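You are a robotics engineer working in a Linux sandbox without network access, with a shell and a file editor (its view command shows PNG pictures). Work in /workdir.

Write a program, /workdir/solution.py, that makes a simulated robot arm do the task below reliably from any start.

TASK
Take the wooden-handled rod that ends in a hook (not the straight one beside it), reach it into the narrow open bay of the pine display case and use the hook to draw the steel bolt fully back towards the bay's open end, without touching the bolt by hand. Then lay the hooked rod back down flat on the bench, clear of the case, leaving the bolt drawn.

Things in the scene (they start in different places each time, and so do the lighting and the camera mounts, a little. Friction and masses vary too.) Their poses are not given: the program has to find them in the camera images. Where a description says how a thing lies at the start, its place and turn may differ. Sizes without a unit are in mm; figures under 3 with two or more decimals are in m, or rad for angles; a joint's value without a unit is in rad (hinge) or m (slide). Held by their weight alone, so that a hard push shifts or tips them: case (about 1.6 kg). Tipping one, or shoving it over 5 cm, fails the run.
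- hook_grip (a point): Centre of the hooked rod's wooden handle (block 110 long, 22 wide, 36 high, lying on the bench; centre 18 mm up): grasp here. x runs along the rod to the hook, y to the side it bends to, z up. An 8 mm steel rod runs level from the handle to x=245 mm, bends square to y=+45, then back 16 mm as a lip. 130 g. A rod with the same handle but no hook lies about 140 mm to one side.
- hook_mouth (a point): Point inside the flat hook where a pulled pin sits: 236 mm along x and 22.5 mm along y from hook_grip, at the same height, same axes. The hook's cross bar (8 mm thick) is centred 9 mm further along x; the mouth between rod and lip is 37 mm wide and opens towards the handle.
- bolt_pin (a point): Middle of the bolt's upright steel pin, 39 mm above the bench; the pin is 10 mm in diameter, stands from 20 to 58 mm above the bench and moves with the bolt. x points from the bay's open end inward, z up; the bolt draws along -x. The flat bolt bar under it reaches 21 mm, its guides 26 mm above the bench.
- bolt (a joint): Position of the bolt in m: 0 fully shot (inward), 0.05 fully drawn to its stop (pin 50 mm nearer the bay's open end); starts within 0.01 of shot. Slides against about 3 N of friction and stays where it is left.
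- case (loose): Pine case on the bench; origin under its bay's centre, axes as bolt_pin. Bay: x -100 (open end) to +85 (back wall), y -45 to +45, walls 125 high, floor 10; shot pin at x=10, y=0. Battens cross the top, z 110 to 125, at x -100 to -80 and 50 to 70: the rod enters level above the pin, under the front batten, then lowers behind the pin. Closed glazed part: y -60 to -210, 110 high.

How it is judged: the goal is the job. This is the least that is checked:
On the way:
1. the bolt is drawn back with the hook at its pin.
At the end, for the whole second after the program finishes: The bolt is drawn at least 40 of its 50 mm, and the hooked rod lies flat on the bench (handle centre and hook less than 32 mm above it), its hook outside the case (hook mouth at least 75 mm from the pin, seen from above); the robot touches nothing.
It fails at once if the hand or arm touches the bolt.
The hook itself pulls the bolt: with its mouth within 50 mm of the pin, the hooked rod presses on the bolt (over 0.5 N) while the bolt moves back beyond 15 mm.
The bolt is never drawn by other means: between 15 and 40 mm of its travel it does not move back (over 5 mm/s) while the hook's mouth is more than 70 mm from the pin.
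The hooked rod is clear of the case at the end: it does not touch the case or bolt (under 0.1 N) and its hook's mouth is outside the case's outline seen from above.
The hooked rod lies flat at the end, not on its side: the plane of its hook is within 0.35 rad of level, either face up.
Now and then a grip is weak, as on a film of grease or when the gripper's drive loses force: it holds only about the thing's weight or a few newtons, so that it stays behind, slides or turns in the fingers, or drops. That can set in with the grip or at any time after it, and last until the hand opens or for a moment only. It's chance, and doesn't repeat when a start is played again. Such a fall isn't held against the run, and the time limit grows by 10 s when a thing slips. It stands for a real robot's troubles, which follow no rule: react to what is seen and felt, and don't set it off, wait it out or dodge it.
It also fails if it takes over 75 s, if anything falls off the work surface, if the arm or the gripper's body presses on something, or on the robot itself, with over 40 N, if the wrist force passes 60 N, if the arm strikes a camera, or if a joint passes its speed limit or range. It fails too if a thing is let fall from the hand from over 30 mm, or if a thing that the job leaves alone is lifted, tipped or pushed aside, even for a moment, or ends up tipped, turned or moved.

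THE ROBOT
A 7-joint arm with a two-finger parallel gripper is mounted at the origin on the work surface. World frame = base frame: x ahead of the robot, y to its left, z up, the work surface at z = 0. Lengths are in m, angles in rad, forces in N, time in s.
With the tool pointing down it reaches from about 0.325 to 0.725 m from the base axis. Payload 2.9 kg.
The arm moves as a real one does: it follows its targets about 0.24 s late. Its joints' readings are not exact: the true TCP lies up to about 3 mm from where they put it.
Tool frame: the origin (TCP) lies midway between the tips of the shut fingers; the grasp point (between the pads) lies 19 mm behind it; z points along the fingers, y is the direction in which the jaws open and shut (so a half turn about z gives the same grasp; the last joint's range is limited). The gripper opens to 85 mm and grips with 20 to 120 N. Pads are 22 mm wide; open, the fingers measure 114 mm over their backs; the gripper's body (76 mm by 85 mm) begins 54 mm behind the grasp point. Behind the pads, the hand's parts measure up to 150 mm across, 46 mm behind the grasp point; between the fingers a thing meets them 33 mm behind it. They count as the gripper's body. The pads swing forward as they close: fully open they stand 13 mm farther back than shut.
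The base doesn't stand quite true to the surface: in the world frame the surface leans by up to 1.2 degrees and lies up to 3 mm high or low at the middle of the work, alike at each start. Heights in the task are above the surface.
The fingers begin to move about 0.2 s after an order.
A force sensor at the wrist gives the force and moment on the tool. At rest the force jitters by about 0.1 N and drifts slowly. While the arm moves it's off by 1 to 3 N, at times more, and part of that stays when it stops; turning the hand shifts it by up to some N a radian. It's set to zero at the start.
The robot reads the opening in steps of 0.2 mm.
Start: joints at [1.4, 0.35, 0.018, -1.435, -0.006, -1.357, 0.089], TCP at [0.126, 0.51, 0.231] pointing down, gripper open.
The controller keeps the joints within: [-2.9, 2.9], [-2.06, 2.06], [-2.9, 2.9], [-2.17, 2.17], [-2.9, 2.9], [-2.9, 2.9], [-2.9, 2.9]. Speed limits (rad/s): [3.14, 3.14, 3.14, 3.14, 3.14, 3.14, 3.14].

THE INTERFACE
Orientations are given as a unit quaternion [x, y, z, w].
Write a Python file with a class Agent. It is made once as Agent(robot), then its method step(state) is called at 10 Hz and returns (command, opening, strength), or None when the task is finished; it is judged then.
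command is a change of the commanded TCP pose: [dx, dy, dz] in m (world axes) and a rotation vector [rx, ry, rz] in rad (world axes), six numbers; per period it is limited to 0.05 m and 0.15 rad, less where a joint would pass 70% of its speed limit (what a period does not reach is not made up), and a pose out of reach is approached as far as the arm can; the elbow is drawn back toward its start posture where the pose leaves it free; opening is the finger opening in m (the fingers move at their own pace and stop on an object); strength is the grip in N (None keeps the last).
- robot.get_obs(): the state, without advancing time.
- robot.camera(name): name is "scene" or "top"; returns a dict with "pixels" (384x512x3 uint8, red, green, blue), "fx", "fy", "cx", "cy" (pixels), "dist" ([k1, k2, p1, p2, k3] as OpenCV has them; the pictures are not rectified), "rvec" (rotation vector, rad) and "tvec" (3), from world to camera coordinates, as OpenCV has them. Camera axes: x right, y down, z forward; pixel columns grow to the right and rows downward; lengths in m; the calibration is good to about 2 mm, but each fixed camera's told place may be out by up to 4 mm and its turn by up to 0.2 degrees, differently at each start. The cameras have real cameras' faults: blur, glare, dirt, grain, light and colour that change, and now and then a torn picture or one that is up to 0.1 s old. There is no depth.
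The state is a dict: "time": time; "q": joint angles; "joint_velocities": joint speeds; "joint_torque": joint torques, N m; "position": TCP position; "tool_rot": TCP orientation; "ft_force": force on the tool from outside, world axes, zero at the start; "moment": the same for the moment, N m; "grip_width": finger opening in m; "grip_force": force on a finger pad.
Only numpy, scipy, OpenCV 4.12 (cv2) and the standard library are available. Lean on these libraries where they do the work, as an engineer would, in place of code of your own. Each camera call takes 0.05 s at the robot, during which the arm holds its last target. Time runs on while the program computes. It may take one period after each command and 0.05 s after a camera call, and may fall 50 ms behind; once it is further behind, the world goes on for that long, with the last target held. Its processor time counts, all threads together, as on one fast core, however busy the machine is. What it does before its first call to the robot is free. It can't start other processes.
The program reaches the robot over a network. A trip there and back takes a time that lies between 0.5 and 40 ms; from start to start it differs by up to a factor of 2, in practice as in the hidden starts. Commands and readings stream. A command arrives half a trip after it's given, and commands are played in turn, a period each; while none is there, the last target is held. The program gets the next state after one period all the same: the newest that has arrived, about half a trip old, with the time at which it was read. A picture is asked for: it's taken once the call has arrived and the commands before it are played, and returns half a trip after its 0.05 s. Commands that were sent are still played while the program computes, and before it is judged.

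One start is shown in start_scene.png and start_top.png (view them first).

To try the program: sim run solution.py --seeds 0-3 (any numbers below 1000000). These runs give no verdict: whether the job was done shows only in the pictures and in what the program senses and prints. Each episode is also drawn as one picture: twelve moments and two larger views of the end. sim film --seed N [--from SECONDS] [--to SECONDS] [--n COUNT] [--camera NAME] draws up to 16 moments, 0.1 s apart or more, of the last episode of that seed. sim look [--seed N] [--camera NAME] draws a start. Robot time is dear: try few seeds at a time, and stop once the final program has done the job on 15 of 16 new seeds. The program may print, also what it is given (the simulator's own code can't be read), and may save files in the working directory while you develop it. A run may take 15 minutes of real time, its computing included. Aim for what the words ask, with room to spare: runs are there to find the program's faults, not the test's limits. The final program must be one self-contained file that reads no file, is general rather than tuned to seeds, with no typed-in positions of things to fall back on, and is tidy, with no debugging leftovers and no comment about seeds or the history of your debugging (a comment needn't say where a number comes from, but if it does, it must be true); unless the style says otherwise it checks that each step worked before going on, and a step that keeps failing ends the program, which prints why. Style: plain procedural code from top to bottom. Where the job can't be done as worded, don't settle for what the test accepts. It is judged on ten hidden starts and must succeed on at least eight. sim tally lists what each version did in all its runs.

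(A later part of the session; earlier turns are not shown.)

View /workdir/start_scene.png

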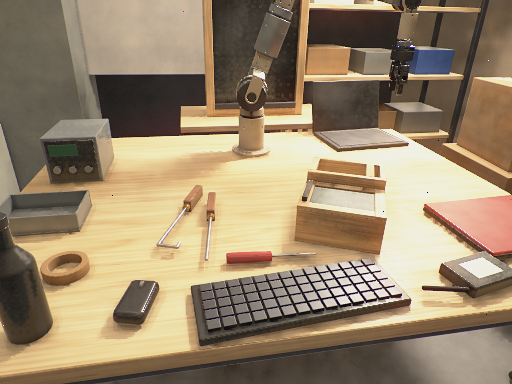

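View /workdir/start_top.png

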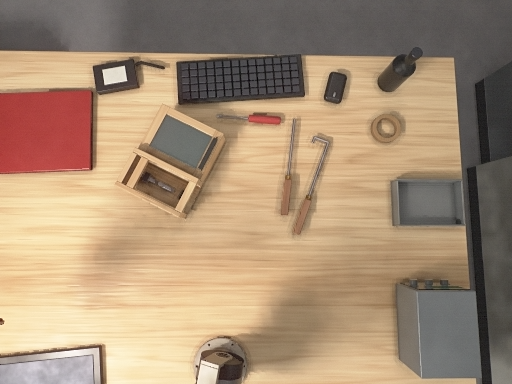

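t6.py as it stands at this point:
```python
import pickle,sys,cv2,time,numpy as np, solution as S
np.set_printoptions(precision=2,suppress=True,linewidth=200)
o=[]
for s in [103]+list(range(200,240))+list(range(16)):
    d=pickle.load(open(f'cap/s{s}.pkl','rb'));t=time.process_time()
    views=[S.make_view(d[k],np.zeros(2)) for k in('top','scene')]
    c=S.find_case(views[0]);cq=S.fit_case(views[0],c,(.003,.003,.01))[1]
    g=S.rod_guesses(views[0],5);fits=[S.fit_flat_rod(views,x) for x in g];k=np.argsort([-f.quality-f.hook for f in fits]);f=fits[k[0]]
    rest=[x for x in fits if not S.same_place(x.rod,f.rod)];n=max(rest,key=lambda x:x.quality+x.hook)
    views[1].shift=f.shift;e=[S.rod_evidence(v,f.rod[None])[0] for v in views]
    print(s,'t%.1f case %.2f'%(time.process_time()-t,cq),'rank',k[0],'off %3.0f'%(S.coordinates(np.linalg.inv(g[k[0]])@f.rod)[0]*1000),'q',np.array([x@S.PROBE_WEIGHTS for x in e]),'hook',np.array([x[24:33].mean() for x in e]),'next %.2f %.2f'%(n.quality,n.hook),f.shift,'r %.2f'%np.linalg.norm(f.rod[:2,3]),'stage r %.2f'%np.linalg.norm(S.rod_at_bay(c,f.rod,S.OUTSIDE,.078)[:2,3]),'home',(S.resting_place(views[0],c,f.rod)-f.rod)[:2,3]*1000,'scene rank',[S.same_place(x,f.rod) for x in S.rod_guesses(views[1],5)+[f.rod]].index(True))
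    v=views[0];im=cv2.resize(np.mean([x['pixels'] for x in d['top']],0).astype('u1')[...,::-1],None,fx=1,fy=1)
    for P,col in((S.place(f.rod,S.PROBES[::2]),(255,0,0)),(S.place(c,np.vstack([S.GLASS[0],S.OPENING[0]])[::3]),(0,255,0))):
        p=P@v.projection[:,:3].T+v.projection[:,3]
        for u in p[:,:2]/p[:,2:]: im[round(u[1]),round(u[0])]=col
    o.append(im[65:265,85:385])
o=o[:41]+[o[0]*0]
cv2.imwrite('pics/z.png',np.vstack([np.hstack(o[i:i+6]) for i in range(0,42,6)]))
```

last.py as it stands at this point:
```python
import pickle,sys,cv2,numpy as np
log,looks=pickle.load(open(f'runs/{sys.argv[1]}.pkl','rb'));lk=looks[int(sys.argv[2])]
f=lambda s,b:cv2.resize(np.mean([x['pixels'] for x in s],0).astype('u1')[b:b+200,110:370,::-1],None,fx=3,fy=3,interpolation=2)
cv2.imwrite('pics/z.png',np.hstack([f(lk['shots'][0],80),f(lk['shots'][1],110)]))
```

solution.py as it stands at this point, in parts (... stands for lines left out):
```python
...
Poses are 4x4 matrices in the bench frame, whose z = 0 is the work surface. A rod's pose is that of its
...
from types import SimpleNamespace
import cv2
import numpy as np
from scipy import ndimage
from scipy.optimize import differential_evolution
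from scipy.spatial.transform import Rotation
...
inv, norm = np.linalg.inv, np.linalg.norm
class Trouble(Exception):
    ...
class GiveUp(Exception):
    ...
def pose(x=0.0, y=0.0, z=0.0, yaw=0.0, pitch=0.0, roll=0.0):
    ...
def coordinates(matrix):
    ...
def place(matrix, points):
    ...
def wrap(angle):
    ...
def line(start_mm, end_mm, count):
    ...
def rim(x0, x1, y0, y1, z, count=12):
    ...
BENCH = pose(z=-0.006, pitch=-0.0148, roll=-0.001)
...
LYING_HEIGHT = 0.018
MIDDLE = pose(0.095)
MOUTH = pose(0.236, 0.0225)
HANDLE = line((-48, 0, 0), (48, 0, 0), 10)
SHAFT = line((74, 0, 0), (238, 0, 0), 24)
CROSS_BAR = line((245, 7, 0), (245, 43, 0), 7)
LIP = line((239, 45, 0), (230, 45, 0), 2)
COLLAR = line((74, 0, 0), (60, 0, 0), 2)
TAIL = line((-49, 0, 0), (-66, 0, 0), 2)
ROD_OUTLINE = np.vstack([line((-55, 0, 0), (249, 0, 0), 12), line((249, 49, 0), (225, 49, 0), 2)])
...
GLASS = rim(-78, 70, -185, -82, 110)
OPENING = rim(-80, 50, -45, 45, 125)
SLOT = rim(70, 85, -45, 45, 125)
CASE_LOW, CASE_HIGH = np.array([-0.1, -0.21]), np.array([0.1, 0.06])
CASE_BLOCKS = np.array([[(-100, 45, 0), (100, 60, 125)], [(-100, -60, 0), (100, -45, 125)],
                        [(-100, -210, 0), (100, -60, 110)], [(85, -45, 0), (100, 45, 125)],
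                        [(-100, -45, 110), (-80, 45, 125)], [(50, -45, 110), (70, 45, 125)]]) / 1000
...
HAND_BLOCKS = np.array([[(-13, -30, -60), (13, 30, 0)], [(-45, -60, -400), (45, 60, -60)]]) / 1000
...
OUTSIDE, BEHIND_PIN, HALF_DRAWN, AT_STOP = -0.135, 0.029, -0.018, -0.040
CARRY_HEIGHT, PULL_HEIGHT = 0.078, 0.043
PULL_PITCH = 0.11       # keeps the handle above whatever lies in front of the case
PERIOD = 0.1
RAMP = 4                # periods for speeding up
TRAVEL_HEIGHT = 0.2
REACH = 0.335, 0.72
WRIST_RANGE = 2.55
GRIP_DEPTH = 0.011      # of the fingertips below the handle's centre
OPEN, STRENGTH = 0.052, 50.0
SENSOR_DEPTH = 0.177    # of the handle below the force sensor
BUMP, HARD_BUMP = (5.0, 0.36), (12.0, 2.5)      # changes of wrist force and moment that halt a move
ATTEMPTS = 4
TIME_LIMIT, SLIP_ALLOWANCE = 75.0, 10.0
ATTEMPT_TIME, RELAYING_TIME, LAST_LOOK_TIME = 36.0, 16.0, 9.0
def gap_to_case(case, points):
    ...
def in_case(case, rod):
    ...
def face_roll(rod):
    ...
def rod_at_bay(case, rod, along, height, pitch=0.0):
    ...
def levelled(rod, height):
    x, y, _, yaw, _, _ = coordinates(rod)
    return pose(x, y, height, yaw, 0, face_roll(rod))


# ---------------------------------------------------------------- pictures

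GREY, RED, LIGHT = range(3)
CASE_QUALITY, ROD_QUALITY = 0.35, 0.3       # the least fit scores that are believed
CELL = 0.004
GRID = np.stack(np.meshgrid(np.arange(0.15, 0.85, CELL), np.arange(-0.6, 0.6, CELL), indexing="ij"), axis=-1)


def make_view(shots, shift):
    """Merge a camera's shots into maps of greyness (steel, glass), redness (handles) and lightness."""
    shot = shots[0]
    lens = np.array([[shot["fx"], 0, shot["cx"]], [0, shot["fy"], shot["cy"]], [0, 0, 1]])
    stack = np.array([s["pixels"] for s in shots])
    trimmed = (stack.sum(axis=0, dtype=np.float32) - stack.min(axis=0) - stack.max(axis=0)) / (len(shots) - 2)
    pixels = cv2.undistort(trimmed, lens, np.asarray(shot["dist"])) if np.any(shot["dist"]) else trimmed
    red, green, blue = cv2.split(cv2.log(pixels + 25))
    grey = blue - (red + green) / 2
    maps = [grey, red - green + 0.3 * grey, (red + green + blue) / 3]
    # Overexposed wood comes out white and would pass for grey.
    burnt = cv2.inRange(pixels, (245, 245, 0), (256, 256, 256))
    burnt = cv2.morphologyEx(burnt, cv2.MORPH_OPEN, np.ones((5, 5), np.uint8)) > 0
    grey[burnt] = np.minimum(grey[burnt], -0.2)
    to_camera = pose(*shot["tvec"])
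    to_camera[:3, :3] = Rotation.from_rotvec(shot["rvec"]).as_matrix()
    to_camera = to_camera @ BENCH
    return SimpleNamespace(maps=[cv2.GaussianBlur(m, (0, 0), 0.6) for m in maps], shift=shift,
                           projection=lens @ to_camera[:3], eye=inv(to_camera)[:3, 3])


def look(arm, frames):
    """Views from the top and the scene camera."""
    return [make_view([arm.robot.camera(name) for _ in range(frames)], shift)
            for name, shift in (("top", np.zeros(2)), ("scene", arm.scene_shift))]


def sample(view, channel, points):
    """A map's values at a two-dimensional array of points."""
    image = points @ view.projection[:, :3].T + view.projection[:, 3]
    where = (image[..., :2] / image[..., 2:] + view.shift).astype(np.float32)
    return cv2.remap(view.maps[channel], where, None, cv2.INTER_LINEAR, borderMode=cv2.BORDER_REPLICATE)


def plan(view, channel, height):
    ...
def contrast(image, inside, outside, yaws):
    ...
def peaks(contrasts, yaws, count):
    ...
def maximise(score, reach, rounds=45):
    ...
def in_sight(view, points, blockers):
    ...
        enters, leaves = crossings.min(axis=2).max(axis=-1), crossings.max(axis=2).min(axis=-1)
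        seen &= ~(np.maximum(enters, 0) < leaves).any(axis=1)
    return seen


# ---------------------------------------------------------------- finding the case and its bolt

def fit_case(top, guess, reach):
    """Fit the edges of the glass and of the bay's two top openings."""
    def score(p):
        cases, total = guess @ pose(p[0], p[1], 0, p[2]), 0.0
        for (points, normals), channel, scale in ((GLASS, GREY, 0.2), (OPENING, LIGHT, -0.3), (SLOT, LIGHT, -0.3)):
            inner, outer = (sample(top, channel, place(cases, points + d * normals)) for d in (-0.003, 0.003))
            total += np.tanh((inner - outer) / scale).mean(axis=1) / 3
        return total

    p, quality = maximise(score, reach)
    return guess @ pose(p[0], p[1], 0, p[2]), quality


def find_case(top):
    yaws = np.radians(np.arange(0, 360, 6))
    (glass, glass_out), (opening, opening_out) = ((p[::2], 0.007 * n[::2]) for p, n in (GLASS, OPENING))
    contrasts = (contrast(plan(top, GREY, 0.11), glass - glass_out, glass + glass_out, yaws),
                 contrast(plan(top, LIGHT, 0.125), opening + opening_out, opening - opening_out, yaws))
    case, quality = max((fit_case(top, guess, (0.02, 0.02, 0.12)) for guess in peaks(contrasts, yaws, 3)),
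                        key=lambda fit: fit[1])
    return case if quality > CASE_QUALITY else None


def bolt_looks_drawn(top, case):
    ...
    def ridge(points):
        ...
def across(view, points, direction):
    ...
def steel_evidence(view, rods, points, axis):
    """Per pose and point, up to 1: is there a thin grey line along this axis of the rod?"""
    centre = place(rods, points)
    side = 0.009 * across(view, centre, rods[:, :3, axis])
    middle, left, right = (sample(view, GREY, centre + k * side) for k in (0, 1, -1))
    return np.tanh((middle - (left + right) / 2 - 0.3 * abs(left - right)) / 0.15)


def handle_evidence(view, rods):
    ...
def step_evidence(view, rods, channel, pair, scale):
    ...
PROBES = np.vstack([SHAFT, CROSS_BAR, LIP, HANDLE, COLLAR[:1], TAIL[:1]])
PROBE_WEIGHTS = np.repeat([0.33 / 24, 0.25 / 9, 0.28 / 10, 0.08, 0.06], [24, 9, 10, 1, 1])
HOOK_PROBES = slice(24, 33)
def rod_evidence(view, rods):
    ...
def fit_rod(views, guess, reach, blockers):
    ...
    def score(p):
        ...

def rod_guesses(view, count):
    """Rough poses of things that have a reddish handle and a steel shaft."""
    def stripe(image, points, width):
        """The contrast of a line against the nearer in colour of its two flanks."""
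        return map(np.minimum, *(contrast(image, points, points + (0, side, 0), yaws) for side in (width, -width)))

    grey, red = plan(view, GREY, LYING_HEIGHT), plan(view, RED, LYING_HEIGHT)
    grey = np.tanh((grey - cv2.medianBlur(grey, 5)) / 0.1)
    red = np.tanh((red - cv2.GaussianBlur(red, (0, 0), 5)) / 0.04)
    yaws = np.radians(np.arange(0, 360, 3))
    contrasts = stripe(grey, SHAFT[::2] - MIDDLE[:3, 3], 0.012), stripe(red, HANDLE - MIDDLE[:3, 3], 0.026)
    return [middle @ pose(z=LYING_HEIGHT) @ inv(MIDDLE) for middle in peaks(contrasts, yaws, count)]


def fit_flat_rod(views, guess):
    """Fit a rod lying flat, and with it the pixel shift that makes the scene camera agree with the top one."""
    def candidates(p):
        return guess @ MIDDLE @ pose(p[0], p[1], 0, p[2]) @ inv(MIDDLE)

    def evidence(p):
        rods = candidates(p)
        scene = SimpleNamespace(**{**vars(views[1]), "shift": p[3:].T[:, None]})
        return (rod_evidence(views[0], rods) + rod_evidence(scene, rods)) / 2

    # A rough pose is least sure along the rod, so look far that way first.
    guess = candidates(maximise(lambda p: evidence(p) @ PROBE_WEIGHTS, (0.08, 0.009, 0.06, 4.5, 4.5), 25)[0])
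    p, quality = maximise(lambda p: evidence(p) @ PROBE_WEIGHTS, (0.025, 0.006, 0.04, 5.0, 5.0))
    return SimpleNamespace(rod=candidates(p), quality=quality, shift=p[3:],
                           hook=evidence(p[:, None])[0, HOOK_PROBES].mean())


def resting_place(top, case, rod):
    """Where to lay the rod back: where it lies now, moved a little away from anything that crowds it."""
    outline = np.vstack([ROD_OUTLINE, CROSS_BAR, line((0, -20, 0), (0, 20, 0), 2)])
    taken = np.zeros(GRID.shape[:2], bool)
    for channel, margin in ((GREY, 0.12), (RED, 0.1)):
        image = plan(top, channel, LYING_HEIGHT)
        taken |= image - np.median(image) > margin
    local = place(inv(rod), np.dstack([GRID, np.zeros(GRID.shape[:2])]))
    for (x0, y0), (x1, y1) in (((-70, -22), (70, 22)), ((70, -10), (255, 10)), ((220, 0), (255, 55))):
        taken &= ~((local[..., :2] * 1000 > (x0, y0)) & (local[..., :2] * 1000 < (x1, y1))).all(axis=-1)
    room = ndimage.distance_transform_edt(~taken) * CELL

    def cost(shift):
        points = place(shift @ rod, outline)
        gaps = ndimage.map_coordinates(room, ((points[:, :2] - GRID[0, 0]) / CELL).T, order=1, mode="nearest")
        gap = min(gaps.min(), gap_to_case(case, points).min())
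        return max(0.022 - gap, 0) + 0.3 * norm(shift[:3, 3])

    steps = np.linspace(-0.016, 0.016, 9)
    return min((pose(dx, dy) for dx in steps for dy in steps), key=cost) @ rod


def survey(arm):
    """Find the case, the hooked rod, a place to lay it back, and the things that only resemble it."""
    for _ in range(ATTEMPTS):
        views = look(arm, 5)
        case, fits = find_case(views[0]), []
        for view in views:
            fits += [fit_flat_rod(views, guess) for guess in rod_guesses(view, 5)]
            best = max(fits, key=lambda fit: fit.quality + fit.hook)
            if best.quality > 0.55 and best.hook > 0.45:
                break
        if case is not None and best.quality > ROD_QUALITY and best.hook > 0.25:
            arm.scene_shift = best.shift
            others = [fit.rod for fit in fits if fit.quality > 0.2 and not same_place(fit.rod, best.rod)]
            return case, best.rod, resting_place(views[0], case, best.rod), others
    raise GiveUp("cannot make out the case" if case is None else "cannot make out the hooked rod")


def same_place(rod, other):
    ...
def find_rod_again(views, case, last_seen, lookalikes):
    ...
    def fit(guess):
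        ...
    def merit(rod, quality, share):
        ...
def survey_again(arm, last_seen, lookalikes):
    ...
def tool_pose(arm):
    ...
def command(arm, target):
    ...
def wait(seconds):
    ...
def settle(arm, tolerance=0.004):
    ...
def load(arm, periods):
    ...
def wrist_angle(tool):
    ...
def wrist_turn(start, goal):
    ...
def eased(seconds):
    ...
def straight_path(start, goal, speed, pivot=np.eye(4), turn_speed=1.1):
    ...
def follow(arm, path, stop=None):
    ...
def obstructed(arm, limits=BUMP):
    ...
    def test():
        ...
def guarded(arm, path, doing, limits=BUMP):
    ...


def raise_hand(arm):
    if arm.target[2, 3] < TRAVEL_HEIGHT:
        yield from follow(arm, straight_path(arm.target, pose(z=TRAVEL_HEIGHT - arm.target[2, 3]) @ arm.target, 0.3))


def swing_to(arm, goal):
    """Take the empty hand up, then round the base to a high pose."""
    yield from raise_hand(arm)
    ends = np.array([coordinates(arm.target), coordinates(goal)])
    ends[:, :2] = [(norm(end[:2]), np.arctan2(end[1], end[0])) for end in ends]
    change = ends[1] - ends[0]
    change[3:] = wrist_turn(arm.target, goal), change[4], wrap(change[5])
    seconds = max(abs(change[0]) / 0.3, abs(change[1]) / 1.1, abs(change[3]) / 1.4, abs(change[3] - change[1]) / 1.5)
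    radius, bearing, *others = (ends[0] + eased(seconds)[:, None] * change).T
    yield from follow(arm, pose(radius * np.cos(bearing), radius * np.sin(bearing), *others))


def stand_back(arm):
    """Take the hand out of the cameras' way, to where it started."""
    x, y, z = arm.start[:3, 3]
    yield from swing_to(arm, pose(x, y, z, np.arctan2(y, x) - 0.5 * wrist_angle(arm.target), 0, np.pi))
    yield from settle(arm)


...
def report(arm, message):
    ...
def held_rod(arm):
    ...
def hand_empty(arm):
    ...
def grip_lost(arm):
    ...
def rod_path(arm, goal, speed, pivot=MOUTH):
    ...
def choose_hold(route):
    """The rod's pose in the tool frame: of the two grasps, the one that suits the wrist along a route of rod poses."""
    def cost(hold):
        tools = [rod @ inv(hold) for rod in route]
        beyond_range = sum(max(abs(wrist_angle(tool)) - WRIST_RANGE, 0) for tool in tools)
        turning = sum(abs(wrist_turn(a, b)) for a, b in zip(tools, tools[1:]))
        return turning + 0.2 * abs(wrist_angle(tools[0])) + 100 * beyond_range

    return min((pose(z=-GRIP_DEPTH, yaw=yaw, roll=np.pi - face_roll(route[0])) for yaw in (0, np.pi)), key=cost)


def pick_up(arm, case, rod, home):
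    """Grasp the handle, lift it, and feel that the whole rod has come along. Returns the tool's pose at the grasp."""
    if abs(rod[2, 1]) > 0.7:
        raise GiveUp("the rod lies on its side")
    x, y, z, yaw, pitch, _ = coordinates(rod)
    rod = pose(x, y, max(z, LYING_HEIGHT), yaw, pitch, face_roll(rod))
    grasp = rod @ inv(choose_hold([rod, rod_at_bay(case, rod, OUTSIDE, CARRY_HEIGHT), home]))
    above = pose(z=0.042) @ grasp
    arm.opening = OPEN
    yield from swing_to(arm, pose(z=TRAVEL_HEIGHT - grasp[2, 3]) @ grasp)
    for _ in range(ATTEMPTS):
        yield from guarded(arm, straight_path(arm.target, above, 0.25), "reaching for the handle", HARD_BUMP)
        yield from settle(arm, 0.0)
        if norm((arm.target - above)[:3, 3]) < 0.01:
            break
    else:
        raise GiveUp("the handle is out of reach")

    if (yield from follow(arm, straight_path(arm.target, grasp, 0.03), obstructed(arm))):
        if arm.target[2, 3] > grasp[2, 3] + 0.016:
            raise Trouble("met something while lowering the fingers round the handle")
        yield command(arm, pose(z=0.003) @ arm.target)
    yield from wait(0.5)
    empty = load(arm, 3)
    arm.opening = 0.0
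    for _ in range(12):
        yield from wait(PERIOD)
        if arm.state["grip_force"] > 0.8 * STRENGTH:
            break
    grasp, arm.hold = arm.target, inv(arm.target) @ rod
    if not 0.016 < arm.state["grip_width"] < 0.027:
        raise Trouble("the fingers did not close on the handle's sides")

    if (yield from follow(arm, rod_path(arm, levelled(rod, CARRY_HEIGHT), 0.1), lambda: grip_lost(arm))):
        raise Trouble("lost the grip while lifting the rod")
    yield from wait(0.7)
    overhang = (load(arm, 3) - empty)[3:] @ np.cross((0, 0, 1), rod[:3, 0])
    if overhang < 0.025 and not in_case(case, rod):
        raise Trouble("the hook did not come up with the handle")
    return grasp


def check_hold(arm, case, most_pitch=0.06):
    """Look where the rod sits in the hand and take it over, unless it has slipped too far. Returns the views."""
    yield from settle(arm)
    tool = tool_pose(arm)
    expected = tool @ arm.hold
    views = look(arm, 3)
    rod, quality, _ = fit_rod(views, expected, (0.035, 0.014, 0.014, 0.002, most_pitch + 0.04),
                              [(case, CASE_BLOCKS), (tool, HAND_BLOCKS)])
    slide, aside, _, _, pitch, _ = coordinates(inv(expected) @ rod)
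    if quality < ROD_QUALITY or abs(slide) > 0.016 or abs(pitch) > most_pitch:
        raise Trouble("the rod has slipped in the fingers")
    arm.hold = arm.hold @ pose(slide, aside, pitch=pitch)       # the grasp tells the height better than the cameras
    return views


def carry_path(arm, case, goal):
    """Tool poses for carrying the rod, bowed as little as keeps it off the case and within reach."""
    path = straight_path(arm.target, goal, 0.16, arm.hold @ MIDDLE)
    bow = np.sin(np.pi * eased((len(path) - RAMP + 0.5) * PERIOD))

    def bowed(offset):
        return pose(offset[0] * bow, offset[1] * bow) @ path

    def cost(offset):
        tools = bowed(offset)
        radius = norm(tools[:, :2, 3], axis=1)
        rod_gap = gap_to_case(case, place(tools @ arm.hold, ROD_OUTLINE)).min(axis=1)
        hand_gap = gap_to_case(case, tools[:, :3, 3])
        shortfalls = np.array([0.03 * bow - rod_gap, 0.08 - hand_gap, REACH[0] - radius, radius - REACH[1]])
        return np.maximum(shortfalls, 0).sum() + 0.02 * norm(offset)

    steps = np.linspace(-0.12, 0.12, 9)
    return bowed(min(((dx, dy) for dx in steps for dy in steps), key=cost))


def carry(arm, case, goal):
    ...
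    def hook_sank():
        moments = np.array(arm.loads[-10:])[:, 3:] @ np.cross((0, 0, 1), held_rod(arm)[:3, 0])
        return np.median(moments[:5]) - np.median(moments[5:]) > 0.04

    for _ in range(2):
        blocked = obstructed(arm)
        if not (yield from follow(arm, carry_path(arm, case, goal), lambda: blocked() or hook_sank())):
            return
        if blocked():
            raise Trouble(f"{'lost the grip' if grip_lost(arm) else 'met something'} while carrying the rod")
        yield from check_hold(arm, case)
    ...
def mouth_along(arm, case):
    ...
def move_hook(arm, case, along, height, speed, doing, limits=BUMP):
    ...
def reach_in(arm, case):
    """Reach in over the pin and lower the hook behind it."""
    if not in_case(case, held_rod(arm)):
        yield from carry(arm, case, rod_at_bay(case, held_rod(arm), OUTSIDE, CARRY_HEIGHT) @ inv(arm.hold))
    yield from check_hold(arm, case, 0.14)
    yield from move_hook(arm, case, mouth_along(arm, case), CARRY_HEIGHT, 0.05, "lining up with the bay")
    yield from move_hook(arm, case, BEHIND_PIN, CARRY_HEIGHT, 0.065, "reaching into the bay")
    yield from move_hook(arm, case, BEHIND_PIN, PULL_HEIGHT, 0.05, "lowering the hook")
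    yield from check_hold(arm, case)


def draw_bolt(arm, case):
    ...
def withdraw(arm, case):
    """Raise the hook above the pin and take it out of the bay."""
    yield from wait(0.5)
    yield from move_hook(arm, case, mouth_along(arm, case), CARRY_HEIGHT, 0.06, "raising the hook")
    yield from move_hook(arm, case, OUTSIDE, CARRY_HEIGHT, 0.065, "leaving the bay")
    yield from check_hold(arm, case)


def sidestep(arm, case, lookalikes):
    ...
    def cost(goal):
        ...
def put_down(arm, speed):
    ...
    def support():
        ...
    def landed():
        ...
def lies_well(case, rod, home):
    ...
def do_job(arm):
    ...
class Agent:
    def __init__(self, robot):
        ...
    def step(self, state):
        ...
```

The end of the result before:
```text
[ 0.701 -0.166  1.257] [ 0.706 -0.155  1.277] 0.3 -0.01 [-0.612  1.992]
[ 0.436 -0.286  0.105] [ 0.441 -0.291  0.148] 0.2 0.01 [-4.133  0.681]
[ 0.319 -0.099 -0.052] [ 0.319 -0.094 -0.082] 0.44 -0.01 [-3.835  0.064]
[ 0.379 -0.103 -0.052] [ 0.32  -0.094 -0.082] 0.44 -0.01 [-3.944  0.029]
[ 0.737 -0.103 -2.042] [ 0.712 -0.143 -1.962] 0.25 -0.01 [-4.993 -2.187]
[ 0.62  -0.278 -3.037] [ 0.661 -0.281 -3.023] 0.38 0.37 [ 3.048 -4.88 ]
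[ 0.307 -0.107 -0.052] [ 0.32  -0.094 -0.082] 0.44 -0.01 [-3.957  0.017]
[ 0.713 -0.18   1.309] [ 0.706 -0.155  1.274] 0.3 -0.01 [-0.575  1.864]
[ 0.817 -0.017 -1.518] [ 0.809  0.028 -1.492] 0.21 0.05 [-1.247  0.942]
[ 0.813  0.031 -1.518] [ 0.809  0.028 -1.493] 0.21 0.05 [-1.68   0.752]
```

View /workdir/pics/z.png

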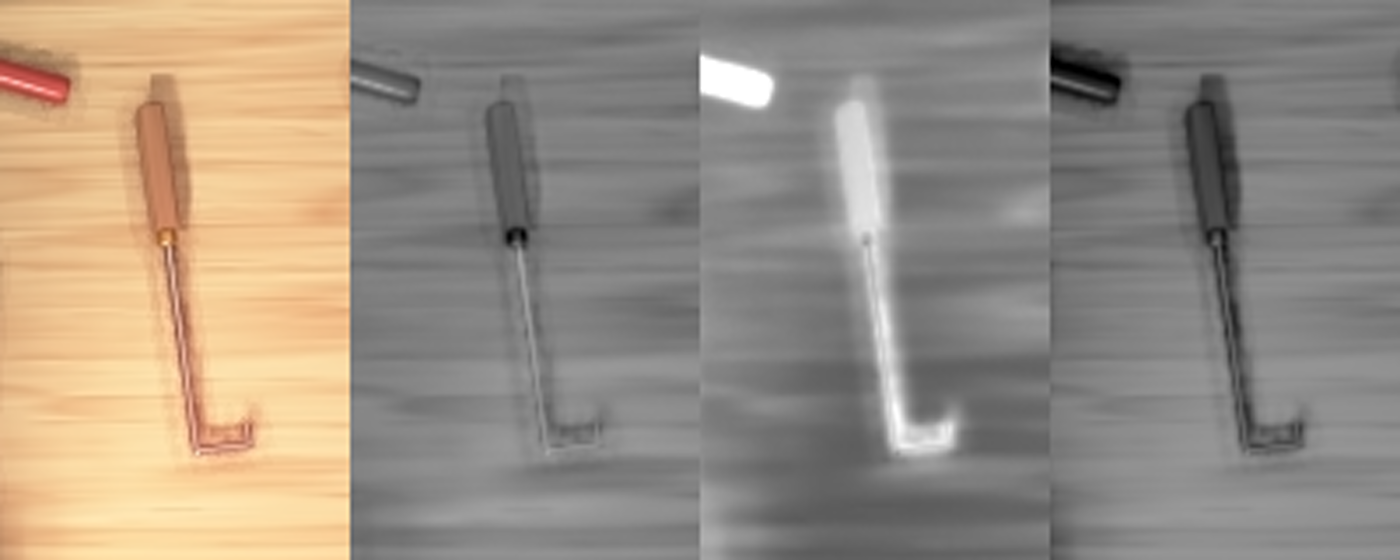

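```bash
cd /workdir; cat > t8.py <<'E'
import pickle,numpy as np, solution as S
from solution import *
np.set_printoptions(precision=2,suppress=True,linewidth=200)
D=[]
for s in [103]+list(range(200,240))+list(range(16)):
    d=pickle.load(open(f'cap/s{s}.pkl','rb'))
    views=[S.make_view(d[k],np.zeros(2)) for k in('top','scene')]
    c=S.find_case(views[0]);f=max([S.fit_flat_rod(views,x) for x in S.rod_guesses(views[0],3)],key=lambda f:f.quality+f.hook)
    def score(p):
        v=SimpleNamespace(**{**vars(views[1]),'shift':p.T[:,None]});total=0
        for (points, normals), channel, scale in ((GLASS, GREY, 0.2), (OPENING, LIGHT, -0.3), (SLOT, LIGHT, -0.3)):
            inner, outer = (sample(v, channel, place(c, points + d * normals)[None]) for d in (-0.005, 0.005))
            total += np.tanh((inner - outer) / scale).mean(axis=1) / 3
        return total
    p,q=maximise(score,(6,6));D.append(f.shift-p);print(s,round(q,2),p,f.shift-p)
print(np.mean(D[1:],0),np.std(D[1:],0),np.abs(D[1:]).max(0))
E
python3 t8.py | paste - - -
```

```text
103 0.62 [-3.73  1.76] [-0.11 -1.7 ]	200 0.57 [1.16 0.96] [ 0.37 -1.81]	201 0.47 [0.23 0.22] [-0.68 -1.37]
202 0.53 [0.67 1.71] [ 1.16 -1.44]	203 0.41 [-2.03  1.48] [-0.99 -1.89]	204 0.43 [0.62 0.5 ] [ 0.11 -1.35]
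205 0.34 [-0.09 -1.08] [-1.38 -0.73]	206 0.58 [-0.36  0.8 ] [-0.41 -2.25]	207 0.35 [1.57 0.18] [-1.42 -1.18]
208 0.51 [ 1.4  -0.09] [-0.45 -0.47]	209 0.39 [ 2.3 -1.2] [-0.65 -0.75]	210 0.45 [ 1.43 -0.53] [ 1.05 -0.63]
211 0.61 [0.33 1.1 ] [-0.84 -1.15]	212 0.69 [ 2.53 -0.18] [-0.66 -2.21]	213 0.48 [0.44 2.97] [-1.19 -1.72]
214 0.35 [0.77 0.94] [-0.22 -0.26]	215 0.57 [1.69 0.9 ] [-0.08 -0.79]	216 0.6 [-2.71 -0.49] [ 0.16 -0.22]
217 0.67 [1.21 0.92] [-1.89 -0.89]	218 0.54 [ 2.34 -1.73] [ 0.78 -0.96]	219 0.44 [0.75 0.92] [ 0.13 -1.19]
220 0.41 [ 1.02 -0.6 ] [-0.94 -0.82]	221 0.63 [-0.25  1.41] [-1.31 -0.55]	222 0.5 [2.67 0.68] [-1.43 -1.25]
223 0.53 [-0.95  1.13] [-1.05 -0.78]	224 0.5 [-0.16  0.42] [-1.67 -0.32]	225 0.58 [2.32 1.83] [-0.23 -1.61]
226 0.28 [ 1.46 -0.71] [ 0.29 -0.84]	227 0.35 [0.8  1.44] [-1.22 -1.52]	228 0.41 [ 0.62 -0.65] [-0.56 -0.56]
229 0.59 [-0.09  0.69] [-1.1   0.21]	230 0.29 [-1.26 -0.05] [ 1.51 -1.44]	231 0.33 [-1.73  0.21] [ 1.46 -1.93]
232 0.42 [0.49 0.18] [-0.44 -0.08]	233 0.6 [ 0.53 -0.13] [-1.9  -0.36]	234 0.59 [ 2.92 -0.71] [-0.72 -1.09]
235 0.55 [-1.32  0.29] [ 1.02 -1.25]	236 0.41 [1.83 1.4 ] [-1.5  -0.88]	237 0.36 [-2.74 -0.31] [-0.21 -0.24]
238 0.73 [ 2.07 -0.14] [-1.11  0.16]	239 0.4 [0.   1.65] [ 2.61 -1.53]	0 0.56 [-0.85 -2.59] [-0.25 -1.11]
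1 0.66 [-1.38  1.69] [-0.96  0.18]	2 0.53 [-0.    0.12] [ 1.72 -0.4 ]	3 0.5 [1.04 0.86] [-1.03 -1.64]
4 0.55 [ 0.12 -1.05] [ 0.59 -0.64]	5 0.72 [0.27 0.31] [-0.63 -0.56]	6 0.53 [0.69 0.67] [-0.56 -1.3 ]
7 0.4 [2.31 0.01] [-1.67 -1.14]	8 0.39 [0.63 2.18] [ 0.29 -1.62]	9 0.56 [-0.59 -0.84] [ 0.78 -0.98]
10 0.62 [1.43 0.4 ] [ 0.41 -0.38]	11 0.48 [-0.24  0.67] [-0.5  -1.25]	12 0.38 [-0.25  2.15] [-0.16 -0.85]
13 0.56 [-0.72  0.24] [ 0.39 -1.3 ]	14 0.41 [0.19 0.58] [-1.08 -0.39]	15 0.43 [-0.04  0.65] [-0.78 -0.25]
[-0.34 -0.96] [0.97 0.59] [2.61 2.25]
```

```bash
cd /workdir; python3 - <<'E'
s=open('solution.py').read()
def sub(a,b,new):
    global s
    i=s.index(a); j=s.index(b,i); s=s[:i]+new+s[j:]
def rep(a,b):
    global s
    assert a in s,a; s=s.replace(a,b)
sub('def fit_case','def find_case','''def case_evidence(view, cases, step=0.003):
    """Per pose, up to 1: are the edges of the glass and of the bay's two top openings where they belong?"""
    total = 0.0
    for (points, normals), channel, scale in ((GLASS, GREY, 0.2), (OPENING, LIGHT, -0.3), (SLOT, LIGHT, -0.3)):
        inner, outer = (sample(view, channel, place(cases, points + d * normals)) for d in (-step, step))
        total += np.tanh((inner - outer) / scale).mean(axis=1) / 3
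    return total


def fit_case(top, guess, reach):
    p, quality = maximise(lambda p: case_evidence(top, guess @ pose(p[0], p[1], 0, p[2])), reach)
    return guess @ pose(p[0], p[1], 0, p[2]), quality


''')
rep('def sample(view','''def shifted(view, shifts):
    """The view moved by a further pixel shift for each of several poses."""
    return SimpleNamespace(**{**vars(view), "shift": view.shift + shifts.T[:, None]})


def sample(view''')
sub('def fit_flat_rod','def resting_place','''def fit_flat_rod(views, guess):
    """Fit a rod lying flat, and with it the pixel shift that makes the scene camera agree with the top one."""
    def candidates(p):
        return guess @ MIDDLE @ pose(p[0], p[1], 0, p[2]) @ inv(MIDDLE)

    def evidence(p):
        rods = candidates(p)
        return (rod_evidence(views[0], rods) + rod_evidence(shifted(views[1], p[3:]), rods)) / 2

    for reach, rounds in (((0.07, 0.016, 0.06, 1.0, 1.0), 30), ((0.02, 0.006, 0.04, 3.0, 3.0), 40)):
        p, quality = maximise(lambda p: evidence(p) @ PROBE_WEIGHTS, reach, rounds)
        hook, guess = evidence(p[:, None])[0, HOOK_PROBES].mean(), candidates(p)
    return SimpleNamespace(rod=guess, quality=quality, hook=hook, shift=views[1].shift + p[3:])


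''')
rep('''        case, fits = find_case(views[0]), []
''','''        case, fits = find_case(views[0]), []
        if case is None:
            continue
        views[1].shift, _ = maximise(lambda p: case_evidence(shifted(views[1], p), case[None], 0.005), (5.0, 5.0))
''')
rep('if case is not None and best.quality','if best.quality')
rep('''GREY, RED, LIGHT = range(3)''','''GREY, RED, LIGHT, STEEL = range(4)''')
rep('''    maps = [grey, red - green + 0.3 * grey, (red + green + blue) / 3]
''','''    redness, light = red - green + 0.3 * grey, (red + green + blue) / 3
''')
rep('''    to_camera = pose(*shot["tvec"])''','''    # Where glare hides its colour, thin steel still shows as darker than its surroundings.
    darker = cv2.morphologyEx(cv2.GaussianBlur(light, (0, 0), 0.8), cv2.MORPH_BLACKHAT, np.ones((7, 7), np.uint8))
    maps = grey, redness, light, grey + 0.25 * darker
    to_camera = pose(*shot["tvec"])''')
rep('(sample(view, GREY, centre + k * side)','(sample(view, STEEL, centre + k * side)')
rep('''    grey, red = plan(view, GREY, LYING_HEIGHT), plan(view, RED, LYING_HEIGHT)
    grey = np.tanh((grey - cv2.medianBlur(grey, 5)) / 0.1)''','''    steel, red = plan(view, STEEL, LYING_HEIGHT), plan(view, RED, LYING_HEIGHT)
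    steel = np.tanh((steel - cv2.medianBlur(steel, 5)) / 0.1)''')
rep('stripe(grey, SHAFT','stripe(steel, SHAFT')
rep('into maps of greyness (steel, glass), redness (handles) and lightness.','into maps of greyness, redness, lightness and likeness to a steel rod.')
rep('''    seconds = max(abs(change[0]) / 0.3, abs(change[1]) / 1.1, abs(change[3]) / 1.4, abs(change[3] - change[1]) / 1.5)
''','''    length = norm((change[0], change[1] * ends[:, 0].max(), change[2]))
    seconds = max(length / 0.45, abs(change[3]) / 1.3, abs(change[3] - change[1]) / 1.3)
''')
sub('def swing_to','    ends = np','''def swing_path(start, goal):
    """Tool poses along an arc about the base."""
''')
rep('coordinates(arm.target), coordinates(goal)','coordinates(start), coordinates(goal)');rep('wrist_turn(arm.target, goal), change','wrist_turn(start, goal), change')
rep('''    yield from follow(arm, pose(radius * np.cos(bearing), radius * np.sin(bearing), *others))
''','''    return pose(radius * np.cos(bearing), radius * np.sin(bearing), *others)


def swing_to(arm, goal):
    """Take the empty hand up, then round the base to a high pose, and make sure that it is there."""
    yield from raise_hand(arm)
    for _ in range(ATTEMPTS):
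        yield from follow(arm, swing_path(arm.target, goal))
        yield from settle(arm)
        error = coordinates(inv(goal) @ arm.target)
        if norm(error[:3]) < 0.02 and norm(error[3:]) < 0.1:
            return
    raise GiveUp("the hand cannot get to where it is needed")
''')
rep('''0, np.pi))
    yield from settle(arm)
''','''0, np.pi))
''')
sub('''    for _ in range(ATTEMPTS):
        yield from guarded(arm, straight_path(arm.target, above''','''    if (yield from follow(arm, straight_path(arm.target, grasp''','''    yield from guarded(arm, straight_path(arm.target, above, 0.2), "reaching for the handle", HARD_BUMP)
    yield from settle(arm, 0.0)
    if norm((arm.target - above)[:3, 3]) > 0.012:
        raise Trouble("the hand did not arrive above the handle")

''')
open('solution.py','w').write(s)
E
cat > t6.py <<'E'
import pickle,sys,cv2,time,numpy as np, solution as S, solution_dbg_old as O
from types import SimpleNamespace as N
np.set_printoptions(precision=2,suppress=True,linewidth=200)
ff=S.fit_flat_rod
for s in [103]+list(range(200,240))+list(range(16)):
    d=pickle.load(open(f'cap/s{s}.pkl','rb'));it={k:iter(d[k]*20) for k in('top','scene')}
    arm=N(robot=N(camera=lambda n:next(it[n])),scene_shift=np.zeros(2));t=time.process_time()
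    fits=[];S.fit_flat_rod=lambda v,g:(fits.append(ff(v,g)),fits[-1])[1]
    c,r,h,l=S.survey(arm);t=time.process_time()-t
    k=np.argmax([f.quality+f.hook for f in fits]);f=fits[k];n=max([x for x in fits if not S.same_place(x.rod,r)],key=lambda x:x.quality+x.hook)
    ov=[O.make_view(d[k],np.zeros(2)) for k in('top','scene')];of=O.fit_flat_rod(ov,r)
    views=[S.make_view(d[k],sh) for k,sh in(('top',np.zeros(2)),('scene',f.shift))];e=[S.rod_evidence(v,r[None])[0] for v in views]
    print(s,'t%.1f'%t,'rank',k,len(fits),'q',np.array([x@S.PROBE_WEIGHTS for x in e]),'hook',np.array([x[24:33].mean() for x in e]),'next %.2f %.2f'%(n.quality,n.hook),f.shift,'vs old',(S.coordinates(np.linalg.inv(of.rod)@r)[[0,1,3]]*1000).round(1),(f.shift-of.shift).round(1))
E
python3 t6.py
```

```text
103 t1.6 rank 0 5 q [0.49 0.66] hook [0.25 0.82] next 0.46 -0.02 [-4.19  0.58] vs old [-1.1 -0.   0.5] [-0.1  0.1]
200 t1.7 rank 1 5 q [0.63 0.77] hook [0.47 0.82] next 0.52 0.00 [ 1.29 -0.53] vs old [0.2 0.4 0.1] [-0.2  0.2]
201 t1.4 rank 0 5 q [0.72 0.77] hook [0.64 0.79] next 0.32 0.57 [-0.48 -1.02] vs old [ 0.2  0.8 -0.5] [-0.1  0.2]
202 t1.5 rank 0 5 q [0.67 0.85] hook [0.57 0.79] next 0.53 0.02 [1.8  0.52] vs old [ 0.1 -0.6 -0.7] [0.1 0.2]
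203 t3.1 rank 0 10 q [0.69 0.24] hook [0.59 0.2 ] next 0.16 0.21 [-2.95 -0.49] vs old [-1.1  0.2  0.4] [-0.2 -0.1]
204 t1.5 rank 1 5 q [0.64 0.77] hook [0.5  0.78] next 0.41 0.60 [ 0.99 -0.7 ] vs old [-1.1 -0.7 -3.3] [0.2 0.3]
205 t1.5 rank 1 5 q [0.67 0.77] hook [0.53 0.86] next 0.29 0.35 [-1.36 -2.  ] vs old [ 0.1  0.1 -0.1] [ 0. -0.]
206 t1.7 rank 0 5 q [0.68 0.8 ] hook [0.54 0.82] next 0.54 0.04 [-0.82 -1.3 ] vs old [0.6 0.  0.1] [0.1 0.1]
207 t1.6 rank 1 5 q [0.52 0.77] hook [0.43 0.69] next 0.25 0.35 [ 0.48 -0.45] vs old [-1.7  0.5  3.1] [0.3 0.5]
208 t1.5 rank 0 5 q [0.65 0.83] hook [0.55 0.75] next 0.57 -0.03 [ 0.41 -0.62] vs old [-1.   0.1  3.5] [-0.6 -0. ]
209 t1.7 rank 1 5 q [0.61 0.59] hook [0.55 0.74] next 0.48 0.02 [ 1.78 -1.81] vs old [-0.2  0.6 -1.8] [0.1 0.2]
210 t1.6 rank 1 5 q [0.62 0.8 ] hook [0.52 0.75] next 0.51 -0.02 [ 2.77 -0.79] vs old [0.8 1.1 1. ] [0.3 0.3]
211 t1.5 rank 1 5 q [0.56 0.77] hook [0.48 0.71] next 0.54 -0.05 [-0.63  0.1 ] vs old [-0.3 -0.2  3.6] [-0.3  0.3]
212 t1.6 rank 1 5 q [0.66 0.81] hook [0.54 0.83] next 0.31 0.26 [ 1.91 -1.91] vs old [-0.8 -0.5 -1.2] [-0.   0.4]
213 t1.6 rank 0 5 q [0.65 0.72] hook [0.59 0.78] next 0.56 -0.02 [-0.68  1.37] vs old [0.3 0.2 0.9] [0.1 0. ]
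214 t1.7 rank 0 5 q [0.66 0.53] hook [0.58 0.7 ] next 0.22 0.30 [0.61 0.7 ] vs old [-0.5  0.  -1.4] [0.2 0.1]
215 t1.5 rank 2 5 q [0.59 0.68] hook [0.55 0.83] next 0.34 0.21 [1.94 0.36] vs old [0.3 0.1 2. ] [0.2 0.2]
216 t1.6 rank 1 5 q [0.65 0.86] hook [0.59 0.82] next 0.53 -0.03 [-3.01 -0.61] vs old [ 0.1 -0.3 -2.6] [-0.5  0.1]
217 t1.6 rank 0 5 q [0.64 0.8 ] hook [0.63 0.85] next 0.55 0.02 [-1.01  0.36] vs old [ 0.9  1.3 -0.2] [-0.5  0.2]
218 t1.8 rank 0 5 q [0.58 0.76] hook [0.37 0.8 ] next 0.53 -0.01 [ 3.11 -2.49] vs old [-0.4  0.2 -0.6] [0.1 0.1]
219 t2.8 rank 1 10 q [0.67 0.36] hook [0.61 0.19] next 0.17 0.26 [ 0.71 -0.31] vs old [-0.2 -0.3 -4.7] [ 0. -0.]
220 t1.6 rank 2 5 q [0.6  0.86] hook [0.42 0.89] next 0.57 -0.01 [-0.1  -1.22] vs old [-0.5  0.3  5.9] [-0.1  0.1]
221 t1.6 rank 1 5 q [0.65 0.88] hook [0.55 0.86] next 0.54 -0.07 [-1.49  0.95] vs old [ 0.  -0.2  0.5] [0.2 0.1]
222 t1.6 rank 0 5 q [0.64 0.81] hook [0.48 0.8 ] next 0.34 0.53 [ 1.36 -0.37] vs old [-0.5 -0.8  2.6] [0.1 0.2]
223 t1.5 rank 1 5 q [0.67 0.71] hook [0.55 0.74] next 0.49 0.00 [-1.72  0.51] vs old [0.3 0.3 0.2] [0.3 0.2]
224 t1.6 rank 1 5 q [0.71 0.69] hook [0.58 0.87] next 0.32 0.10 [-1.98  0.33] vs old [ 0.5 -0.3 -0.3] [-0.2  0.2]
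225 t1.5 rank 2 5 q [0.59 0.77] hook [0.58 0.7 ] next 0.52 -0.07 [2.31 0.35] vs old [-0.1  0.9  0.9] [0.3 0.1]
226 t1.4 rank 1 5 q [0.72 0.8 ] hook [0.6  0.79] next 0.58 -0.03 [ 1.35 -1.61] vs old [-0.7 -0.3  0.6] [-0.1 -0. ]
227 t1.6 rank 1 5 q [0.62 0.74] hook [0.66 0.83] next 0.52 0.06 [-0.71  0.13] vs old [-0.1 -0.9  0.6] [-0.4  0.2]
228 t2.8 rank 0 10 q [0.43 0.67] hook [0.31 0.67] next 0.30 0.35 [-0.13 -1.03] vs old [ 0.6 -0.4 -3.4] [-0.2  0.1]
229 t1.5 rank 1 5 q [0.67 0.88] hook [0.63 0.85] next 0.58 0.00 [-0.93  0.92] vs old [-1.3 -0.4 -3.2] [0.5 0.1]
230 t1.5 rank 1 5 q [0.63 0.79] hook [0.48 0.67] next 0.57 0.01 [-0.35 -1.21] vs old [-2.1  1.   2.9] [-0.8  0.3]
231 t1.6 rank 0 5 q [0.69 0.83] hook [0.47 0.85] next 0.57 -0.02 [-0.47 -1.59] vs old [-0.5  0.5  0.2] [-0.4  0.2]
232 t1.6 rank 1 5 q [0.63 0.83] hook [0.5  0.79] next 0.51 -0.05 [-0.24  0.17] vs old [-0.9  0.7  2.9] [-0.3  0.2]
233 t1.6 rank 0 5 q [0.66 0.56] hook [0.59 0.61] next 0.42 0.03 [-1.34 -0.51] vs old [-0.8 -0.3 -3.7] [0.3 0. ]
234 t1.7 rank 0 5 q [0.66 0.47] hook [0.55 0.69] next 0.41 0.01 [ 2.07 -1.74] vs old [ 1.  -0.1 -0.2] [-0.1 -0.1]
235 t1.6 rank 1 5 q [0.57 0.85] hook [0.49 0.75] next 0.54 0.00 [-0.07 -0.7 ] vs old [ 0.3 -0.9 -0. ] [0.3 0.3]
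236 t1.6 rank 0 5 q [0.68 0.45] hook [0.53 0.44] next 0.43 -0.03 [0.24 0.68] vs old [-0.3 -0.1  1.6] [0.  0.1]
237 t1.5 rank 2 5 q [0.62 0.87] hook [0.65 0.88] next 0.18 0.39 [-3.09 -0.37] vs old [0.4 0.8 0.2] [-0.2  0.2]
238 t1.5 rank 1 5 q [0.53 0.85] hook [0.46 0.85] next 0.51 -0.06 [1.2  0.21] vs old [-0.7 -0.1 -0. ] [0.1 0.2]
239 t1.6 rank 1 5 q [0.58 0.76] hook [0.65 0.75] next 0.47 -0.01 [2.72 0.42] vs old [-0.3 -0.8  1.2] [-0.   0.3]
0 t1.6 rank 1 5 q [0.64 0.76] hook [0.52 0.81] next 0.57 -0.04 [-0.94 -3.61] vs old [-1.3  0.1 -3.4] [0.2 0.1]
1 t1.6 rank 1 5 q [0.68 0.86] hook [0.59 0.75] next 0.52 -0.02 [-2.4   1.89] vs old [-1.1 -0.1 -5.5] [0.1 0.1]
2 t1.6 rank 0 5 q [0.65 0.78] hook [0.52 0.81] next 0.53 0.00 [ 1.54 -0.29] vs old [-0.8  0.   3.6] [-0.3 -0.1]
3 t1.9 rank 0 5 q [0.57 0.74] hook [0.45 0.79] next 0.48 0.01 [ 0.03 -0.75] vs old [-0.6  0.2 -3.3] [-0.1 -0. ]
4 t1.7 rank 0 5 q [0.74 0.8 ] hook [0.6  0.72] next 0.24 0.33 [ 0.58 -1.51] vs old [0.3 0.4 2. ] [-0.1  0. ]
5 t1.8 rank 0 5 q [0.63 0.88] hook [0.55 0.86] next 0.55 -0.04 [-0.14 -0.37] vs old [ 0.   0.7 -0.2] [-0.1 -0. ]
6 t1.8 rank 1 5 q [0.63 0.67] hook [0.56 0.79] next 0.46 0.02 [-0.01 -0.44] vs old [ 0.5  0.1 -3. ] [-0.2  0.3]
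7 t1.9 rank 2 5 q [0.53 0.74] hook [0.52 0.8 ] next 0.52 -0.02 [ 0.38 -0.86] vs old [-0.6  1.1 -0.6] [-0.1  0.3]
8 t1.8 rank 1 5 q [0.64 0.65] hook [0.48 0.55] next 0.54 -0.01 [0.6  0.76] vs old [-1.2 -0.9  2.3] [-0.5  0.2]
9 t1.6 rank 1 5 q [0.57 0.83] hook [0.38 0.75] next 0.58 -0.01 [ 0.26 -1.59] vs old [ 0.3 -0.2  6.2] [0.2 0.1]
10 t1.5 rank 1 5 q [0.63 0.84] hook [0.51 0.78] next 0.59 -0.06 [1.48 0.22] vs old [0.1 0.2 3.3] [-0.2  0.1]
11 t1.6 rank 1 5 q [0.42 0.76] hook [0.39 0.72] next 0.49 -0.15 [-1.14 -0.21] vs old [-0.1  0.7  1.9] [-0.3  0.4]
12 t1.7 rank 1 5 q [0.65 0.72] hook [0.53 0.71] next 0.54 -0.02 [-0.69  1.57] vs old [1.3 1.  2.1] [-0.6  0.3]
13 t1.5 rank 2 5 q [0.54 0.75] hook [0.46 0.63] next 0.46 -0.01 [-0.22 -1.17] vs old [-0.1  0.4  1. ] [ 0. -0.]
14 t1.5 rank 1 5 q [0.57 0.83] hook [0.46 0.78] next 0.24 0.29 [-0.72  0.28] vs old [-0.2 -0.1  5.7] [0.2 0.1]
15 t1.4 rank 1 5 q [0.62 0.62] hook [0.56 0.69] next 0.49 -0.01 [-1.19  0.55] vs old [ 0.4 -1.  -4.8] [-0.6  0.1]
```

```bash
cd /workdir; python3 - <<'E'
s=open('solution.py').read()
def rep(a,b):
    global s
    assert a in s,a; s=s.replace(a,b)
rep('''        return np.maximum(shortfalls, 0).sum() + 0.02 * norm(offset)
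''','''        too_fast = norm(np.diff(tools[:, :3, 3], axis=0), axis=1).max() > 0.4 * PERIOD
        return np.maximum(shortfalls, 0).sum() + 0.02 * norm(offset) + too_fast
''')
rep('''    yield from wait(0.5)
    rest, pivoting''','''    yield from settle(arm)
    rest, pivoting''')
open('solution.py','w').write(s)
E
awk 'length>120' solution.py; cat solution.py devtail.py > dev.py; for s in 103 228; do sim run dev.py --seeds $s; done
```

```text
seed 103: ran (45.91 s, 1.22 s of it while the program computed)
  peaks (forces smoothed over 0.04 s; joint_speed as a share of its limit): {'wrist_N': 9.35, 'joint_speed': 0.54}
  printed:
      rod 15.0 0.63 0.8 [ 4.1  5.4 -2.4  1.9 -6.5 -0. ]
      rod 20.4 0.48 0.46 [ 1.  -2.1  1.1  1.7 22.9  0. ]
      rod 23.6 0.54 0.52 [ -0.6   1.3  -1.4  -1.6 -27.8  -0. ]
      case 0.66 [-0.1  0.3  0.  -7.4  0.   0. ]
      rod 26.1 0.54 0.54 [-0.5 -0.5  1.9  0.5 18.2 -0. ]
      case 0.71 [-5.   0.2  0.  24.4  0.   0. ]
    26.1 s: pulled the pin to x = -40 mm with 3.7 N; the case gave 5 mm
      rod 30.9 0.62 0.82 [ 0.3  1.  -2.4  1.8 -8.6  0. ]
      rod 43.7 0.58 1.0 [  2.6  -1.6  -7.2  25.7 -30.2   0. ]
    43.7 s: done: the bolt is drawn and the rod lies flat, clear of the case
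    log 70247 43.7083
seed 103 drawn, picture: /workdir/pics/film_85_103.png
1 run
seed 228: ran (45.88 s, 2.23 s of it while the program computed)
  peaks (forces smoothed over 0.04 s; joint_speed as a share of its limit): {'wrist_N': 12.1, 'joint_speed': 0.31}
  printed:
      rod 15.3 0.61 0.8 [-7.   2.2 -2.  -1.7 -2.8  0. ]
      rod 20.9 0.32 0.45 [11.7 11.  -5.6  1.1  2.  -0. ]
      rod 24.6 0.34 0.49 [ -9.  -13.7   5.4  -1.9  46.3   0. ]
      case 0.6 [ 0.9  0.5  0.  -9.7  0.   0. ]
      rod 27.1 0.39 0.55 [ -0.6   0.9   2.6  -1.6 -18.1   0. ]
      case 0.63 [-5.1  0.5  0.  23.6  0.   0. ]
    27.1 s: pulled the pin to x = -39 mm with 3.9 N; the case gave 4 mm
      rod 32.2 0.59 0.8 [ -1.4   1.2  -1.5  -1.3 -28.   -0. ]
      rod 43.7 0.58 1.0 [ -1.9   5.3   5.3 -26.6  25.8  -0. ]
    43.7 s: done: the bolt is drawn and the rod lies flat, clear of the case
    log 63833 43.6583
seed 228 drawn, picture: /workdir/pics/film_86_228.png
1 run
```

```bash
cd /workdir; python3 - <<'E'
s=open('solution.py').read()
def sub(a,b,new):
    global s
    i=s.index(a); j=s.index(b,i); s=s[:i]+new+s[j:]
def rep(a,b):
    global s
    assert a in s,a; s=s.replace(a,b)
sub('def check_hold','def carry_path','''def check_hold(arm, case, first=False):
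    """Look where the rod sits in the hand, and raise Trouble if it has slipped far. Returns the views.

    The first look after a grasp corrects the hold, and with it the offset between cameras and arm. Later
    looks change it only on clear evidence. The height is kept: the grasp tells it better than the cameras.
    """
    yield from settle(arm)
    tool = tool_pose(arm)
    expected, blockers = tool @ arm.hold, [(case, CASE_BLOCKS), (tool, HAND_BLOCKS)]
    most_aside, most_pitch = (0.014, 0.14) if first else (0.004, 0.06)
    views = look(arm, 3)
    rod, quality, _ = fit_rod(views, expected, (0.035, most_aside, 0.012, 0.002, most_pitch + 0.04), blockers)
    if not first:
        _, unmoved_quality, _ = fit_rod(views, expected, (0.003, most_aside, 0.008, 0.002, 0.02), blockers)
        rod = expected if quality < unmoved_quality + 0.05 else rod
    slide, aside, _, _, pitch, _ = coordinates(inv(expected) @ rod)
    least_quality = 0.7 * ROD_QUALITY if in_case(case, rod) else ROD_QUALITY
    if quality < least_quality or abs(slide) > 0.016 or abs(pitch) > most_pitch:
        raise Trouble("the rod has slipped in the fingers")
    arm.hold = arm.hold @ pose(slide, aside, pitch=pitch)
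    return views


''')
rep('check_hold(arm, case, 0.14)','check_hold(arm, case, first=True)')
rep('''while carrying the rod")
        yield from check_hold(arm, case)''','''while carrying the rod")
        yield from check_hold(arm, case, first=True)''')
s=s.replace('first=True','afresh=True').replace('case, first=False','case, afresh=False').replace('if first else','if afresh else').replace('if not first:','if not afresh:')
rep('''The first look after a grasp corrects the hold, and with it the offset between cameras and arm. Later
    looks change it only on clear evidence. The height is kept: the grasp tells it better than the cameras.''','''Looking afresh corrects the hold, and with it the offset between cameras and arm. Otherwise the hold is
    changed only on clear evidence. The height is kept: the grasp tells it better than the cameras.''')
open('solution.py','w').write(s)
E
cat > t9.py <<'E'
import pickle,glob,numpy as np, solution as S
from types import SimpleNamespace as N
np.set_printoptions(precision=1,suppress=True,linewidth=200)
def nop(*a): return iter(())
S.settle=nop
for f in ['63833','70247','63226','05971','68242','85896','61582']:
    log,looks=pickle.load(open(f'runs/{f}.pkl','rb'));case=S.find_case(S.make_view(looks[0]['shots'][0],np.zeros(2)));o=[];hold=None
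    for lk in looks:
        if lk['hold'] is None: hold=None;continue
        st=[s for s,_,_ in log if s['time']==lk['t']][0];it={k:iter(v) for k,v in zip(('top','scene'),lk['shots'])}
        arm=N(robot=N(camera=lambda n:next(it[n])),scene_shift=lk['shift'],state=st,hold=lk['hold'] if hold is None else hold);h=arm.hold
        try: list(S.check_hold(arm,case,hold is None));o.append(str(S.coordinates(np.linalg.inv(h)@arm.hold)[[0,1,4]]*1000))
        except S.Trouble: o.append('SLIP')
        hold=arm.hold
    print(f,*o)
E
python3 t9.py; python3 - <<'E'
import pickle,cv2,numpy as np
l=pickle.load(open('runs/63833.pkl','rb'))[1]
f=lambda k:cv2.resize(np.mean([x['pixels'] for x in k['shots'][0]],0).astype('u1')[80:250,120:380,::-1],None,fx=3,fy=3,interpolation=2)
cv2.imwrite('pics/z.png',np.hstack([f(l[0]),f(l[-1])]))
E
```

View /workdir/pics/z.png

```text
63833 [-6.8  2.2 -1.1] [0. 0. 0.] [ 0. -0.  0.] [0. 0. 0.] [ 0. -0.  0.]
70247 [ 4.1  5.5 -6.4] [ 0. -0.  0.] [-0.  0.  0.] [0. 0. 0.] [-0.  0.  0.]
63226 [6.6 4.  9.9] [ 0. -0.  0.] [0. 0. 0.] [ 0. -0.  0.] [ 0. -0.  0.]
05971 [-4.   4.3 10.7] [-0.  0.  0.] [ 0. -0.  0.] [ 0. -0.  0.] [-0.  0.  0.]
68242 SLIP [-1.3  0.4 17.6] [0. 0. 0.] [0. 0. 0.] [-0.  0.  0.] [0. 0. 0.]
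85896 SLIP [ 0.   1.2 77.9] [0. 0. 0.] [0. 0. 0.] [-0. -0.  0.] [-0.  0.  0.]
61582 SLIP [0.7 3.4 4.8] [-0.  0.  0.] [ 0. -0.  0.] [-0.  0.  0.] [-0.  0.  0.]
```

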